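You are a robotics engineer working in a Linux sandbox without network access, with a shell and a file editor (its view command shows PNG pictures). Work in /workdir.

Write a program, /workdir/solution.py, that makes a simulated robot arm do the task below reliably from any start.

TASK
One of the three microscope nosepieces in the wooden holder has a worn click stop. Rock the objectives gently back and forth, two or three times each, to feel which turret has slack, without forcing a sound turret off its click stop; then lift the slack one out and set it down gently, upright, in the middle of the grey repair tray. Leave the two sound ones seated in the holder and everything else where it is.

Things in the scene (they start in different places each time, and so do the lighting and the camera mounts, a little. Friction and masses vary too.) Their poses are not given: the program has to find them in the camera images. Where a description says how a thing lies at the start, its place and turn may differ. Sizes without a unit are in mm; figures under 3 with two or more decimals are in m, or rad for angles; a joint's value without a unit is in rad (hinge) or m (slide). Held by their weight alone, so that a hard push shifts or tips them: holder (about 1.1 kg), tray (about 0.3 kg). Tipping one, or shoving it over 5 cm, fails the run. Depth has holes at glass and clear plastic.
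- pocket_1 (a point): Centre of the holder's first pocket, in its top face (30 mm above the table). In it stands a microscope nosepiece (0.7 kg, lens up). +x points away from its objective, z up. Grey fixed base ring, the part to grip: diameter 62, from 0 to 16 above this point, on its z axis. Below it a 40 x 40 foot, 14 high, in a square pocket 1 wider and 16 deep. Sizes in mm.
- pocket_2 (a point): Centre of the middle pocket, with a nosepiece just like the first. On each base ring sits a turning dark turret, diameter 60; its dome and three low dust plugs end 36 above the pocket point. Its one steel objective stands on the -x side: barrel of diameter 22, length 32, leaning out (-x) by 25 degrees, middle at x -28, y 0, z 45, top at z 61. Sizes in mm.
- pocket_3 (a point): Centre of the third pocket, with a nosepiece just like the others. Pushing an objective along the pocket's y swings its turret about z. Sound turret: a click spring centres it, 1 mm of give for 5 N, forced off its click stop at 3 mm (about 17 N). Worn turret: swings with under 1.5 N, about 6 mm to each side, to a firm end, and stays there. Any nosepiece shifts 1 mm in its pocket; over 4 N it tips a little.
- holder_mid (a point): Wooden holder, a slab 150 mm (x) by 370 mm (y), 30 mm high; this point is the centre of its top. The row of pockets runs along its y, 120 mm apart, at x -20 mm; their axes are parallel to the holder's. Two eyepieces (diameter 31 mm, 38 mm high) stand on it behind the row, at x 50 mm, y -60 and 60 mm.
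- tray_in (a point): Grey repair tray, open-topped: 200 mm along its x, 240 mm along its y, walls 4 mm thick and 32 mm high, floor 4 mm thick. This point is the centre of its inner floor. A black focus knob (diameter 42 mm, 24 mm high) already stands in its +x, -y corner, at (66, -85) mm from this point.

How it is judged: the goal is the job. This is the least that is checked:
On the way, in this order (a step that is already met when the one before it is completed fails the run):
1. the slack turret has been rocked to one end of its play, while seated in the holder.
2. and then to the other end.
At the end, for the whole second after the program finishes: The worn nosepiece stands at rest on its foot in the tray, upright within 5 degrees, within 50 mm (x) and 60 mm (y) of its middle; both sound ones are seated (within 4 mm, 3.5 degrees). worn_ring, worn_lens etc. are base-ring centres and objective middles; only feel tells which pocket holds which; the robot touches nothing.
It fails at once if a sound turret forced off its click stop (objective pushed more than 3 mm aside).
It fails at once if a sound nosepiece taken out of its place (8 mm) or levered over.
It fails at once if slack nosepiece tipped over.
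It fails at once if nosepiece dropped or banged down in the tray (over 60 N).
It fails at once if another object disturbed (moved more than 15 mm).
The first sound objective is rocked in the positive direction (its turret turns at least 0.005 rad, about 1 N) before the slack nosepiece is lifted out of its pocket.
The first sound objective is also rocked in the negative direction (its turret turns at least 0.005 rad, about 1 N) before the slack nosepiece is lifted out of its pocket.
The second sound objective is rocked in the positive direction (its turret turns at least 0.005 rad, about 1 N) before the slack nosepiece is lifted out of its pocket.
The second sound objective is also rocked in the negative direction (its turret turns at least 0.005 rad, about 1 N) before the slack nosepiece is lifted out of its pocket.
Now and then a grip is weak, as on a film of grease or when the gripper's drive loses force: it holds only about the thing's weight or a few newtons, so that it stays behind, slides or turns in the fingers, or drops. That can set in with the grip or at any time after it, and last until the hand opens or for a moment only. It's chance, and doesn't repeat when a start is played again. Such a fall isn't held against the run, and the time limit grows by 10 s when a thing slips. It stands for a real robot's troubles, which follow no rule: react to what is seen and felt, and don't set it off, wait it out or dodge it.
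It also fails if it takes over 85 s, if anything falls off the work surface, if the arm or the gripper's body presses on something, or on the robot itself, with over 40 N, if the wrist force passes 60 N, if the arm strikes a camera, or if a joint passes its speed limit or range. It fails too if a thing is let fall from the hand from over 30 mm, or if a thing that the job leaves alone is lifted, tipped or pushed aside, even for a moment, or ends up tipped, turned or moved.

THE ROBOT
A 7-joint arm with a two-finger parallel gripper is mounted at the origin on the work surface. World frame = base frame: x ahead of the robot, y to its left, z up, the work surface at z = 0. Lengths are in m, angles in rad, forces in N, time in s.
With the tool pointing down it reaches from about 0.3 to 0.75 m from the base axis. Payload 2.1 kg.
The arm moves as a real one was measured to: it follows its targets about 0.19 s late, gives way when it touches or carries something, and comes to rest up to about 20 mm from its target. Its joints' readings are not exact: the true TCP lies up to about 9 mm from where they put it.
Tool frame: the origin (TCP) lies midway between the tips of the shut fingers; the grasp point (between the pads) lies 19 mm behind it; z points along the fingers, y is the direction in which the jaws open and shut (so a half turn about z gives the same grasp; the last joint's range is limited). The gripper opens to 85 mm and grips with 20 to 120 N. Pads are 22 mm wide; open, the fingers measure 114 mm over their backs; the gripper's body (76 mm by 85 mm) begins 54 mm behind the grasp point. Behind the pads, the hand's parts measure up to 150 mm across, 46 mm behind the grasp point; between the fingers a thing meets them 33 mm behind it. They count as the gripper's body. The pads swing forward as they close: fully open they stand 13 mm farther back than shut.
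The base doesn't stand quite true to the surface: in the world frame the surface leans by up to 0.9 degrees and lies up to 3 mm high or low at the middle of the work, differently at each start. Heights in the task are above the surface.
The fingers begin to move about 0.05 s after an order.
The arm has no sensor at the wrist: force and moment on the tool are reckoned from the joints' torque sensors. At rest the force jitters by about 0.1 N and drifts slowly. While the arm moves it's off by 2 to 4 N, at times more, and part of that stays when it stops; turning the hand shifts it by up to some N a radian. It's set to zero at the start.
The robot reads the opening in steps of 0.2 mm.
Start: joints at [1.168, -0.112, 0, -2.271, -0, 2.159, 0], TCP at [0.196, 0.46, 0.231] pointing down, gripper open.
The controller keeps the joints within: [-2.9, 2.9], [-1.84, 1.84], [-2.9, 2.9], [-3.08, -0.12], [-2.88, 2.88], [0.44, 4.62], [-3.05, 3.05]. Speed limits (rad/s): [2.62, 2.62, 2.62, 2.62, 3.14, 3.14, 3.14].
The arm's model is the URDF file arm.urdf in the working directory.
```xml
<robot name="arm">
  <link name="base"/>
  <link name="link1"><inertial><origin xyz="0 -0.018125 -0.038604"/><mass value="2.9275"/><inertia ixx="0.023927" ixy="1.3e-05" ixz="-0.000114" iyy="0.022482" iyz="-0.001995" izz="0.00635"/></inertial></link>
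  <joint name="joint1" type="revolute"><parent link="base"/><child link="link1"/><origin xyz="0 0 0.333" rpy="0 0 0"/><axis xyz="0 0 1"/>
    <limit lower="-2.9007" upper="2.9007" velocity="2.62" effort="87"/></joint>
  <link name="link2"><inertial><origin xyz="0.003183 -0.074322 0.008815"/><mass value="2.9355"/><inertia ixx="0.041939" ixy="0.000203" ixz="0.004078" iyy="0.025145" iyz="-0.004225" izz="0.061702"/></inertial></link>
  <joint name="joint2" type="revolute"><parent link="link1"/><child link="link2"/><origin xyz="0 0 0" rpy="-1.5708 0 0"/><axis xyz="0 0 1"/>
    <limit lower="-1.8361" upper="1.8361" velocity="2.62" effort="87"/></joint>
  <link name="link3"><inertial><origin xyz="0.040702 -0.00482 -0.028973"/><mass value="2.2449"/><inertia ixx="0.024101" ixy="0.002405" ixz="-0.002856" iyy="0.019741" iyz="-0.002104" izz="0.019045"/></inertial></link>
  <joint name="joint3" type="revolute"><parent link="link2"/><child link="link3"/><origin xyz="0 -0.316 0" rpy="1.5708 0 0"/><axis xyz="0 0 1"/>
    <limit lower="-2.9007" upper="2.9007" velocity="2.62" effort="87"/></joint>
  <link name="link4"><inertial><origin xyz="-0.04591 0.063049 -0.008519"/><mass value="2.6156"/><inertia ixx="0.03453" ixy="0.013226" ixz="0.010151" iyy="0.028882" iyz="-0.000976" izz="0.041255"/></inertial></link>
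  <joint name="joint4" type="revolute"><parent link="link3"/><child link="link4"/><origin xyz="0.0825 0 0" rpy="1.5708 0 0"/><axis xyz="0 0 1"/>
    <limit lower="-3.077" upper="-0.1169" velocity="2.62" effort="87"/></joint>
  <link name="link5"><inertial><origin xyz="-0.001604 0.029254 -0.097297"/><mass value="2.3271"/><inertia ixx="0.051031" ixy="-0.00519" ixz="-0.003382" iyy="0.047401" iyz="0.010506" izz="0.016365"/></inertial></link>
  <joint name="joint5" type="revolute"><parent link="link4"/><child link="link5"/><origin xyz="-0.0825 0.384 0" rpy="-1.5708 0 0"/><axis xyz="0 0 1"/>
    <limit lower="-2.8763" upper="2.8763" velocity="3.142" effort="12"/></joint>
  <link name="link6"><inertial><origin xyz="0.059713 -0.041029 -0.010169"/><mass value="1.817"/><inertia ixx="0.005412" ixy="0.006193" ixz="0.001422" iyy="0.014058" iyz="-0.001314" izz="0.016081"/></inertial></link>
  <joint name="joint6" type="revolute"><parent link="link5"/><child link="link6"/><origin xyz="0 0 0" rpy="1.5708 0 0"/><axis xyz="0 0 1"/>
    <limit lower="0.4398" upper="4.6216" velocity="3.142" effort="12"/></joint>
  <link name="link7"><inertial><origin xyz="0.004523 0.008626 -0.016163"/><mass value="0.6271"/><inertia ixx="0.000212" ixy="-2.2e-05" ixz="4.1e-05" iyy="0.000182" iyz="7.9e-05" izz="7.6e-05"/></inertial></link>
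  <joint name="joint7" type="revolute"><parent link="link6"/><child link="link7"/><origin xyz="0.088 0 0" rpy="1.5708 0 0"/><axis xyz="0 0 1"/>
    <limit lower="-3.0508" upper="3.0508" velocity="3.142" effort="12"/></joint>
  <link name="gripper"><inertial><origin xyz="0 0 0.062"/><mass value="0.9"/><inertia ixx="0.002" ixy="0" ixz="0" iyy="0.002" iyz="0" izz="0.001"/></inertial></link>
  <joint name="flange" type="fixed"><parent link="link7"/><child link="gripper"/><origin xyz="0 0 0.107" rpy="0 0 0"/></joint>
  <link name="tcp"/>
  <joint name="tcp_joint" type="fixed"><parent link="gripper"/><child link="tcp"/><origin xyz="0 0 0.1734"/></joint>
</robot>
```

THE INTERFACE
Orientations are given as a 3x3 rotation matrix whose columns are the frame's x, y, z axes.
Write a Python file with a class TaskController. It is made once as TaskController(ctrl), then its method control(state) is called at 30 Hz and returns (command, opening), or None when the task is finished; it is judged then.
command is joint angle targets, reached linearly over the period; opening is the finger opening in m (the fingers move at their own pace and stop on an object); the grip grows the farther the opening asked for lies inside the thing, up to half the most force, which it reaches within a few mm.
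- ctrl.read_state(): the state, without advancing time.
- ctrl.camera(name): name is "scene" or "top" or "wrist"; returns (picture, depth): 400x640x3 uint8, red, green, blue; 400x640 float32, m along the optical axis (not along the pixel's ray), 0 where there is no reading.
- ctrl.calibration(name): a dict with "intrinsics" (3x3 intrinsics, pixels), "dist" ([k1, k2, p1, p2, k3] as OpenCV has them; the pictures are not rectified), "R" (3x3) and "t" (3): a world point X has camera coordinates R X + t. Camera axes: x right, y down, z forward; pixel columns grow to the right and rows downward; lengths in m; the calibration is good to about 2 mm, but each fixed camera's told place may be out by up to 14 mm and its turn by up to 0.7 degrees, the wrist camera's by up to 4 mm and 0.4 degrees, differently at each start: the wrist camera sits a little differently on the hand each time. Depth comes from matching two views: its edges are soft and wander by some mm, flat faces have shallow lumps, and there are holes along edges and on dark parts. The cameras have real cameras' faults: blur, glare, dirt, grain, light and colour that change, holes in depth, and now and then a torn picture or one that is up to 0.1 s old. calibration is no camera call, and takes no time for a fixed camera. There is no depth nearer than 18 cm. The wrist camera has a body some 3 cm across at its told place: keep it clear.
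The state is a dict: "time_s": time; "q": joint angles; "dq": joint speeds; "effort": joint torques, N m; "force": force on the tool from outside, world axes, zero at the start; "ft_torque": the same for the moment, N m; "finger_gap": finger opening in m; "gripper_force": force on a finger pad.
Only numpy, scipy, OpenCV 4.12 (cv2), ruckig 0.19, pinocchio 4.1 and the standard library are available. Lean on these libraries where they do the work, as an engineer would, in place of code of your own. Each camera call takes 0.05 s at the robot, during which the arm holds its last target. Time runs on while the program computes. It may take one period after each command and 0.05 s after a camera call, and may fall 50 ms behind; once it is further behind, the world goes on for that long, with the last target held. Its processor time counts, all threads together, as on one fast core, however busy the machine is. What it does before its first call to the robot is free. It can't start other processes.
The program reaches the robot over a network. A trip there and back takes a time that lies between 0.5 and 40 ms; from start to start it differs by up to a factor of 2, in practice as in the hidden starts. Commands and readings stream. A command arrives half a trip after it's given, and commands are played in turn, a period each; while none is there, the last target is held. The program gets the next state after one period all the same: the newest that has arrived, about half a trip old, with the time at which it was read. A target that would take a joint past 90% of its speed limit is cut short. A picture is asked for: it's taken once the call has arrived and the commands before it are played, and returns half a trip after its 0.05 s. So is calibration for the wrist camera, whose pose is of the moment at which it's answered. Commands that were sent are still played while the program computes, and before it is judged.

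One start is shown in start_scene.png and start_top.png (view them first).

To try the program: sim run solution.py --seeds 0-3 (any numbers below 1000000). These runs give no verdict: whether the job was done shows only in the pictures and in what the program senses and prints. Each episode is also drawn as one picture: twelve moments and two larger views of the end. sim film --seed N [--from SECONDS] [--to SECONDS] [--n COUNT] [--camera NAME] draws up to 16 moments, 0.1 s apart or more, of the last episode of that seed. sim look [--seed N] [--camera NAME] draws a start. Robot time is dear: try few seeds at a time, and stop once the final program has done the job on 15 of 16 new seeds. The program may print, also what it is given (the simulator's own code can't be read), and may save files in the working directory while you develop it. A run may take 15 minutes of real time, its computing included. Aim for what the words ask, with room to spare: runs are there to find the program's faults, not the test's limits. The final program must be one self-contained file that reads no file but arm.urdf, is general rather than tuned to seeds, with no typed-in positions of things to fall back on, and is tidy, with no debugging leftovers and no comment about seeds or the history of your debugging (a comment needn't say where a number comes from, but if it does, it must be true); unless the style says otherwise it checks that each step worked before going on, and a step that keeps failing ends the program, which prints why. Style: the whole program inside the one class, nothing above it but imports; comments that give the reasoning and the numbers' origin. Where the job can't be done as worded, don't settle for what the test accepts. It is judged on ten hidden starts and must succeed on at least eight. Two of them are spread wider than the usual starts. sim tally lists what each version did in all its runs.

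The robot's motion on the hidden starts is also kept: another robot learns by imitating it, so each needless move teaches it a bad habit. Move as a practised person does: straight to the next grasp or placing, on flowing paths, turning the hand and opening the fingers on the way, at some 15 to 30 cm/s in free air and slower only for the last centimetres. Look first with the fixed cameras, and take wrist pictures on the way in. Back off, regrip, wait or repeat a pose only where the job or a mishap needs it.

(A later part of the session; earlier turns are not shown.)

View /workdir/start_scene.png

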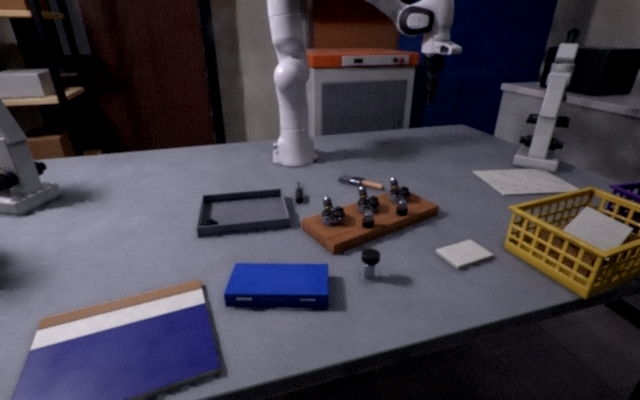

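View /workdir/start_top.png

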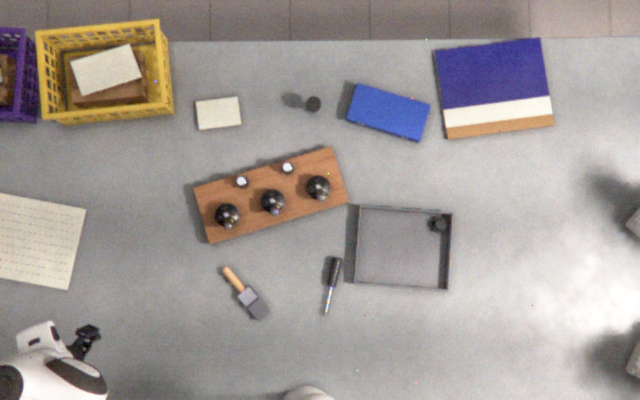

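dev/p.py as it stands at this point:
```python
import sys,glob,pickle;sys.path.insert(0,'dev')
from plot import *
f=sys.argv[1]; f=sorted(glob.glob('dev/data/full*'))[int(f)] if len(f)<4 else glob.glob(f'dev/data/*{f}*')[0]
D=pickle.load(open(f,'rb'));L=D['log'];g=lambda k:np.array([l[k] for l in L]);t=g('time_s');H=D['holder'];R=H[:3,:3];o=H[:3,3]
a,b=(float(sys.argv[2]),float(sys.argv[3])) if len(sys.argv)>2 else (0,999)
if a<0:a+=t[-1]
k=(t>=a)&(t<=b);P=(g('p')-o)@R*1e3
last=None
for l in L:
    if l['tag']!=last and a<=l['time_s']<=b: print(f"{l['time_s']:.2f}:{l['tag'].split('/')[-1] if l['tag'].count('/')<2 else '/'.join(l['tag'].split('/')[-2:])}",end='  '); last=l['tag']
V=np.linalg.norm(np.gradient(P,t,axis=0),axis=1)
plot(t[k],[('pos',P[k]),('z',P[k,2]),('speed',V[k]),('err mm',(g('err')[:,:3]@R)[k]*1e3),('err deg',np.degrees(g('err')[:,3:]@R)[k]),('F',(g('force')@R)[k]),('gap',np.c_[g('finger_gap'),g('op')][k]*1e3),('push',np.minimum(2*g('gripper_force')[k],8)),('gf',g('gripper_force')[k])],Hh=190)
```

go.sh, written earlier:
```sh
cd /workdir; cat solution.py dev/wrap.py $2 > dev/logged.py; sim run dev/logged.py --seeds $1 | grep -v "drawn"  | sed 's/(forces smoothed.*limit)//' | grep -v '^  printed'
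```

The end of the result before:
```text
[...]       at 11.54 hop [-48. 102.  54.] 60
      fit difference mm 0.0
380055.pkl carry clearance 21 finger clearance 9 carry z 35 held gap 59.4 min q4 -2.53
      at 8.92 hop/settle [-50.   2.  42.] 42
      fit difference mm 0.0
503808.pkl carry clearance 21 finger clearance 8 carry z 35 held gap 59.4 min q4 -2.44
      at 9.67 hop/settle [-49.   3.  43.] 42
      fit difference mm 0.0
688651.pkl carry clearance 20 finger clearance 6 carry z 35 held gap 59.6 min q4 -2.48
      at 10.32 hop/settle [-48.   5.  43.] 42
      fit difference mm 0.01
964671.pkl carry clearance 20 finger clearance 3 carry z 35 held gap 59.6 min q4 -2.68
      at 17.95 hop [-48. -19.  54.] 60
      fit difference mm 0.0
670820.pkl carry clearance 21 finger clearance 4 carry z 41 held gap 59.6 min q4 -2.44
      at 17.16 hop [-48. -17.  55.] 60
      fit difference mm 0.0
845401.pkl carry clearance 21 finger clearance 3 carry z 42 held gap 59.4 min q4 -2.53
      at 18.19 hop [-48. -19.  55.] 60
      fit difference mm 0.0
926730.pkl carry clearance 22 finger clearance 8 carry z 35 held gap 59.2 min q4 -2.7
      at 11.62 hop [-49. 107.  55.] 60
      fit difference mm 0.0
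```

```bash
cd /workdir; cp dev/fixed.py solution.py; bash dev/go.sh 115-115 | grep -v ' fit '; python3 dev/p.py -1 -10 999
```

View /workdir/m.png

```text
seed 115: ran (33.66 s, 0.07 s of it while the program computed)
  peaks : {'wrist_N': 14.74, 'joint_speed': 0.31}
    Play of the turrets, mm: [12.7  2.5  2.5]
    The worn nosepiece stands 3 mm from the tray's middle.
    _1799220051048767961.pkl peak push [3.6, 3.1, 3.1] side [0.6, 0.1, -0.5] holder [ 0.46 -0.32  0.03] 0.18 tray [ 0.53  0.16 -0.01]
1 run
22.24:stroke  24.31:reach/settle  26.68:grip  27.31:lift  27.77:carry  29.61:carry/lower  30.81:carry/release  31.21:find_piece/settle  32.24:find_piece
```

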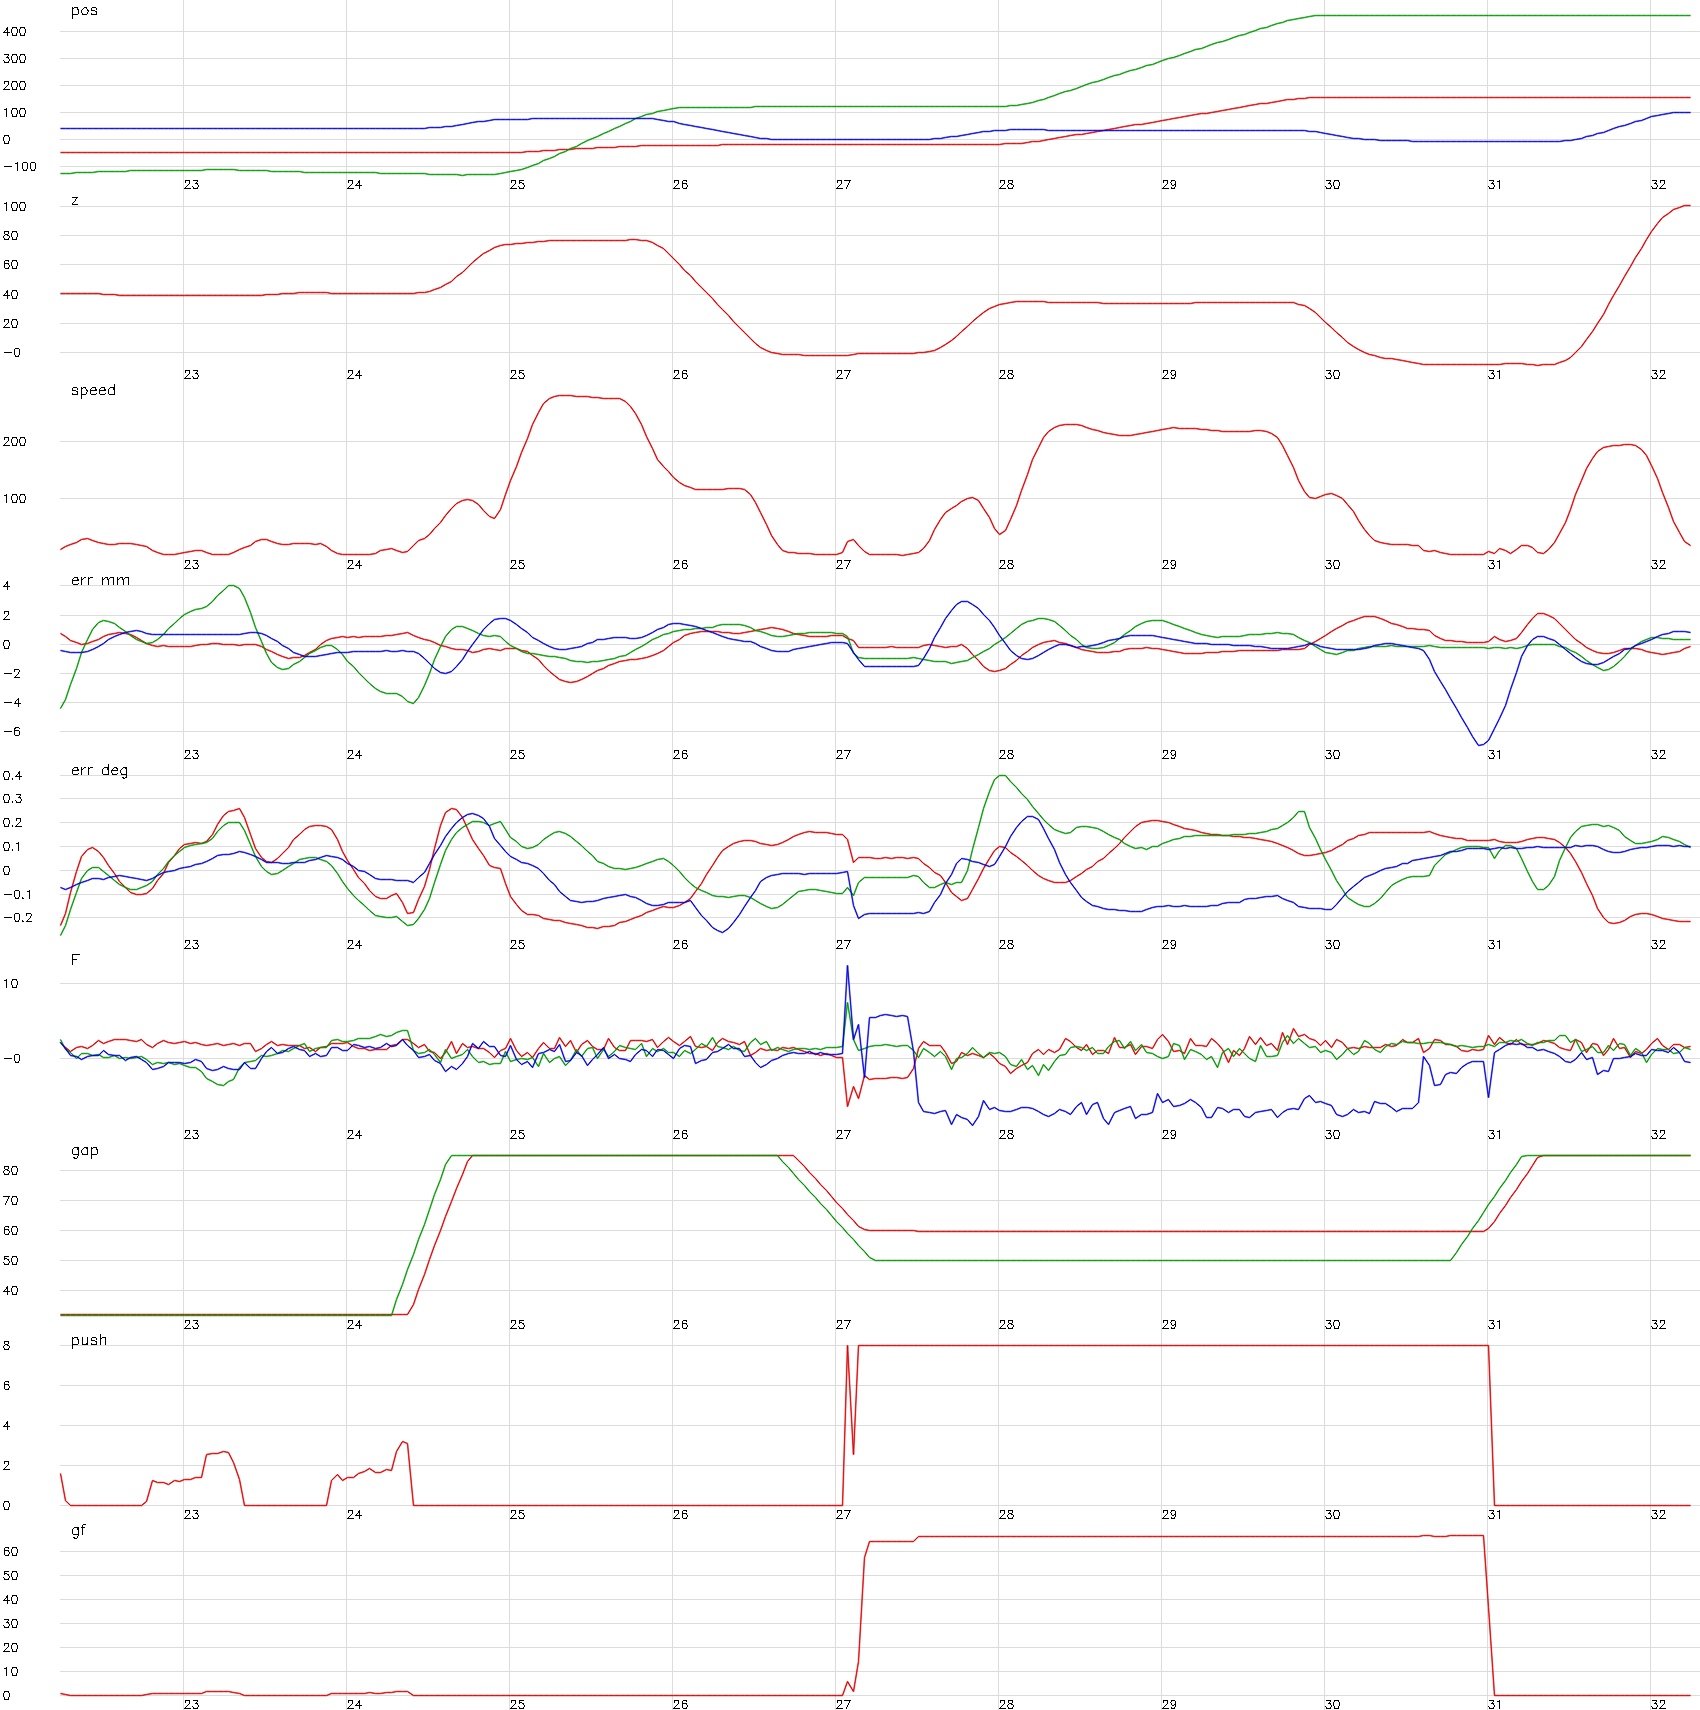

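```bash
cd /workdir; for r in 200-207 208-215; do sim run solution.py --seeds $r | sed 's/(forces smoothed.*limit)//' | grep -v '^  printed\|drawn'; done
python3 -c "
import cv2,numpy as np,glob
I=[cv2.resize(cv2.imread(glob.glob(f'pics/film_*_{s}.png')[0])[675:],None,fx=.7,fy=.7,interpolation=3) for s in range(200,216)]
for n,k in(('m',0),('m2',8)): cv2.imwrite(n+'.png',np.vstack([np.hstack(I[i:i+2]) for i in range(k,k+8,2)]))"; sim tally | tail -20; grep -n -i "seed\|debug\|pickle" solution.py
```

View /workdir/m.png

View /workdir/m2.png

```text
seed 200: ran (33.77 s, 0.05 s of it while the program computed)
  peaks : {'wrist_N': 12.76, 'joint_speed': 0.28}
    Play of the turrets, mm: [ 2.5 12.9  2.7]
    The worn nosepiece stands 5 mm from the tray's middle.
seed 201: ran (30.83 s, 0.1 s of it while the program computed)
  peaks : {'wrist_N': 9.73, 'joint_speed': 0.18}
    Play of the turrets, mm: [ 2.6  2.5 13. ]
    The worn nosepiece stands 3 mm from the tray's middle.
seed 202: ran (33.17 s, 0.1 s of it while the program computed)
  peaks : {'wrist_N': 9.07, 'joint_speed': 0.27}
    Play of the turrets, mm: [ 2.5 12.9  2.6]
    The worn nosepiece stands 3 mm from the tray's middle.
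seed 203: ran (37.68 s, 0.09 s of it while the program computed)
  peaks : {'wrist_N': 9.07, 'joint_speed': 0.28}
    Play of the turrets, mm: [12.5  2.5  2.4]
    The nosepiece slipped on lifting.
    The nosepiece is not in its place: taking it up again.
    The worn nosepiece stands 5 mm from the tray's middle.
seed 204: ran (31.06 s, 0.08 s of it while the program computed)
  peaks : {'wrist_N': 10.78, 'joint_speed': 0.21}
    Play of the turrets, mm: [ 2.5  2.6 13. ]
    The worn nosepiece stands 3 mm from the tray's middle.
seed 205: ran (34.39 s, 0.09 s of it while the program computed)
  peaks : {'wrist_N': 8.75, 'joint_speed': 0.31}
    Play of the turrets, mm: [13.3  2.7  2.7]
    The worn nosepiece stands 5 mm from the tray's middle.
seed 206: ran (33.78 s, 0.11 s of it while the program computed)
  peaks : {'wrist_N': 9.25, 'joint_speed': 0.33}
    Play of the turrets, mm: [ 2.6 13.2  2.7]
    The worn nosepiece stands 2 mm from the tray's middle.
seed 207: ran (33.95 s, 0.05 s of it while the program computed)
  peaks : {'wrist_N': 8.89, 'joint_speed': 0.34}
    Play of the turrets, mm: [ 2.4 13.4  2.7]
    The worn nosepiece stands 6 mm from the tray's middle.
8 run
seed 208: ran (33.55 s, 0.05 s of it while the program computed)
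  peaks : {'wrist_N': 9.51, 'joint_speed': 0.3}
    Play of the turrets, mm: [ 2.7 13.6  2.8]
    The worn nosepiece stands 2 mm from the tray's middle.
seed 209: ran (34.18 s, 0.06 s of it while the program computed)
  peaks : {'wrist_N': 8.75, 'joint_speed': 0.23}
    Play of the turrets, mm: [13.6  2.7  2.9]
    The worn nosepiece stands 3 mm from the tray's middle.
seed 210: ran (35.03 s, 0.05 s of it while the program computed)
  peaks : {'wrist_N': 8.4, 'joint_speed': 0.3}
    Play of the turrets, mm: [ 2.6  2.6 13. ]
    The nosepiece slipped on lifting.
    The worn nosepiece stands 0 mm from the tray's middle.
seed 211: ran (31.45 s, 0.06 s of it while the program computed)
  peaks : {'wrist_N': 9.04, 'joint_speed': 0.17}
    Play of the turrets, mm: [ 2.7  2.7 13.2]
    The worn nosepiece stands 2 mm from the tray's middle.
seed 212: ran (33.97 s)
  peaks : {'wrist_N': 8.55, 'joint_speed': 0.36}
    Play of the turrets, mm: [ 2.8  2.8 13.4]
    The worn nosepiece stands 5 mm from the tray's middle.
seed 213: ran (33.96 s, 0.05 s of it while the program computed)
  peaks : {'wrist_N': 10.12, 'joint_speed': 0.23}
    Play of the turrets, mm: [13.4  2.7  2.7]
    The worn nosepiece stands 2 mm from the tray's middle.
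seed 214: ran (31.49 s, 0.05 s of it while the program computed)
  peaks : {'wrist_N': 9.6, 'joint_speed': 0.19}
    Play of the turrets, mm: [ 2.6  2.7 13.2]
    The worn nosepiece stands 1 mm from the tray's middle.
seed 215: ran (33.65 s, 0.07 s of it while the program computed)
  peaks : {'wrist_N': 9.02, 'joint_speed': 0.31}
    Play of the turrets, mm: [13.   2.7  2.6]
    The worn nosepiece stands 4 mm from the tray's middle.
8 run
version 1, dev/grab.py: 8 runs, on seeds 0-7; peak wrist force 0 N, highest fall 0 mm, largest shift of a thing to be left alone 0 mm
version 2, dev/e1.py: 2 runs, on seeds 0-1; peak wrist force 1 N, highest fall 0 mm, largest shift of a thing to be left alone 0 mm
version 3, dev/e2.py: 1 runs, on seeds 0; peak wrist force 8 N, highest fall 0 mm, largest shift of a thing to be left alone 0 mm
version 4, dev/logged.py: 1 runs, on seeds 0; peak wrist force 9 N, highest fall 0 mm, largest shift of a thing to be left alone 0 mm
version 5, dev/logged.py: 6 runs, on seeds 1-6; peak wrist force 11 N, highest fall 0 mm, largest shift of a thing to be left alone 0 mm
version 6, dev/logged.py: 4 runs, on seeds 5-8; peak wrist force 10 N, highest fall 0 mm, largest shift of a thing to be left alone 0 mm
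version 7, dev/logged.py: 4 runs, on seeds 10-13; peak wrist force 11 N, highest fall 29 mm, largest shift of a thing to be left alone 9 mm
version 8, dev/logged.py: 8 runs, on seeds 20-27; peak wrist force 11 N, highest fall 0 mm, largest shift of a thing to be left alone 1 mm
version 9, dev/logged.py: 3 runs, on seeds 30-32; peak wrist force 12 N, highest fall 29 mm, largest shift of a thing to be left alone 9 mm
version 10, solution.py: 16 runs, on seeds 100-115; peak wrist force 15 N, highest fall 0 mm, largest shift of a thing to be left alone 1 mm
version 11, dev/logged.py: 1 runs, on seeds 115; peak wrist force 15 N, highest fall 0 mm, largest shift of a thing to be left alone 0 mm
version 12, solution.py as it stands: 16 runs, on seeds 200-215; peak wrist force 13 N, highest fall 1 mm, largest shift of a thing to be left alone 1 mm
```

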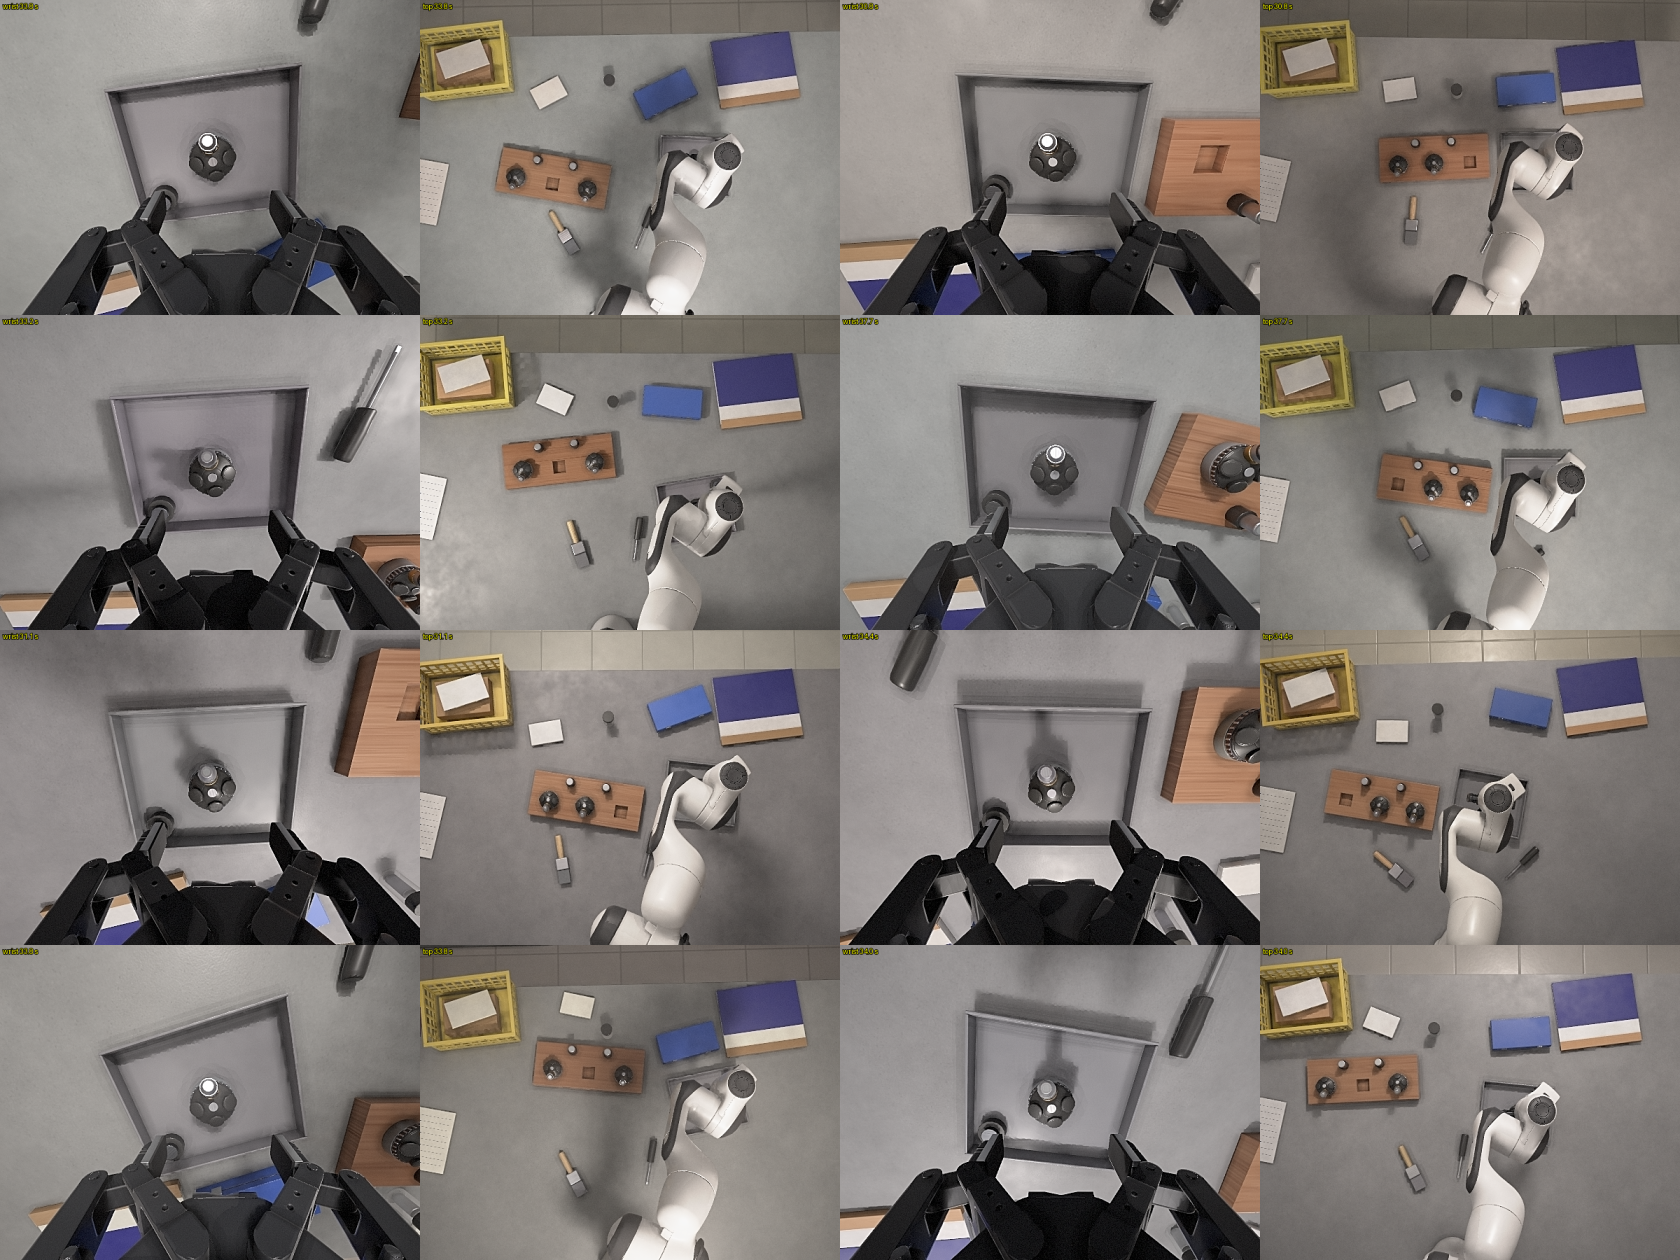

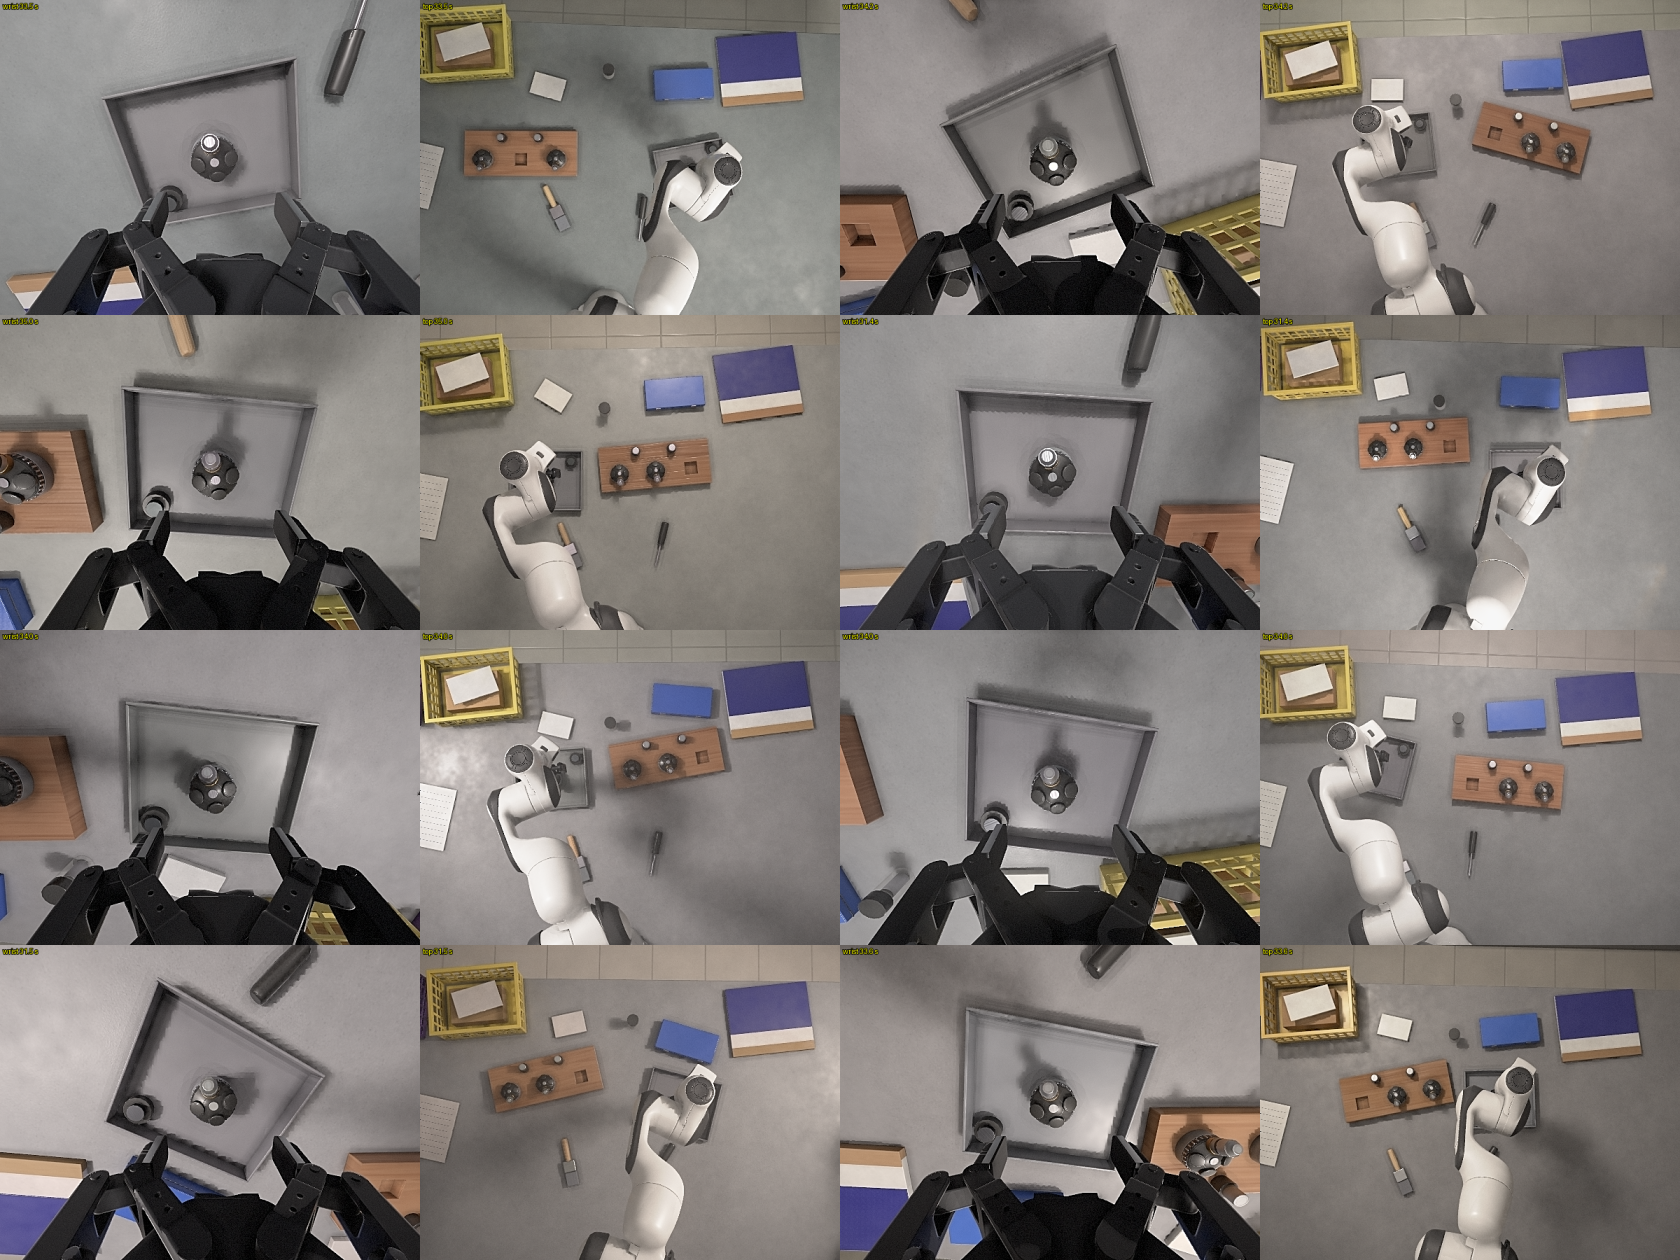

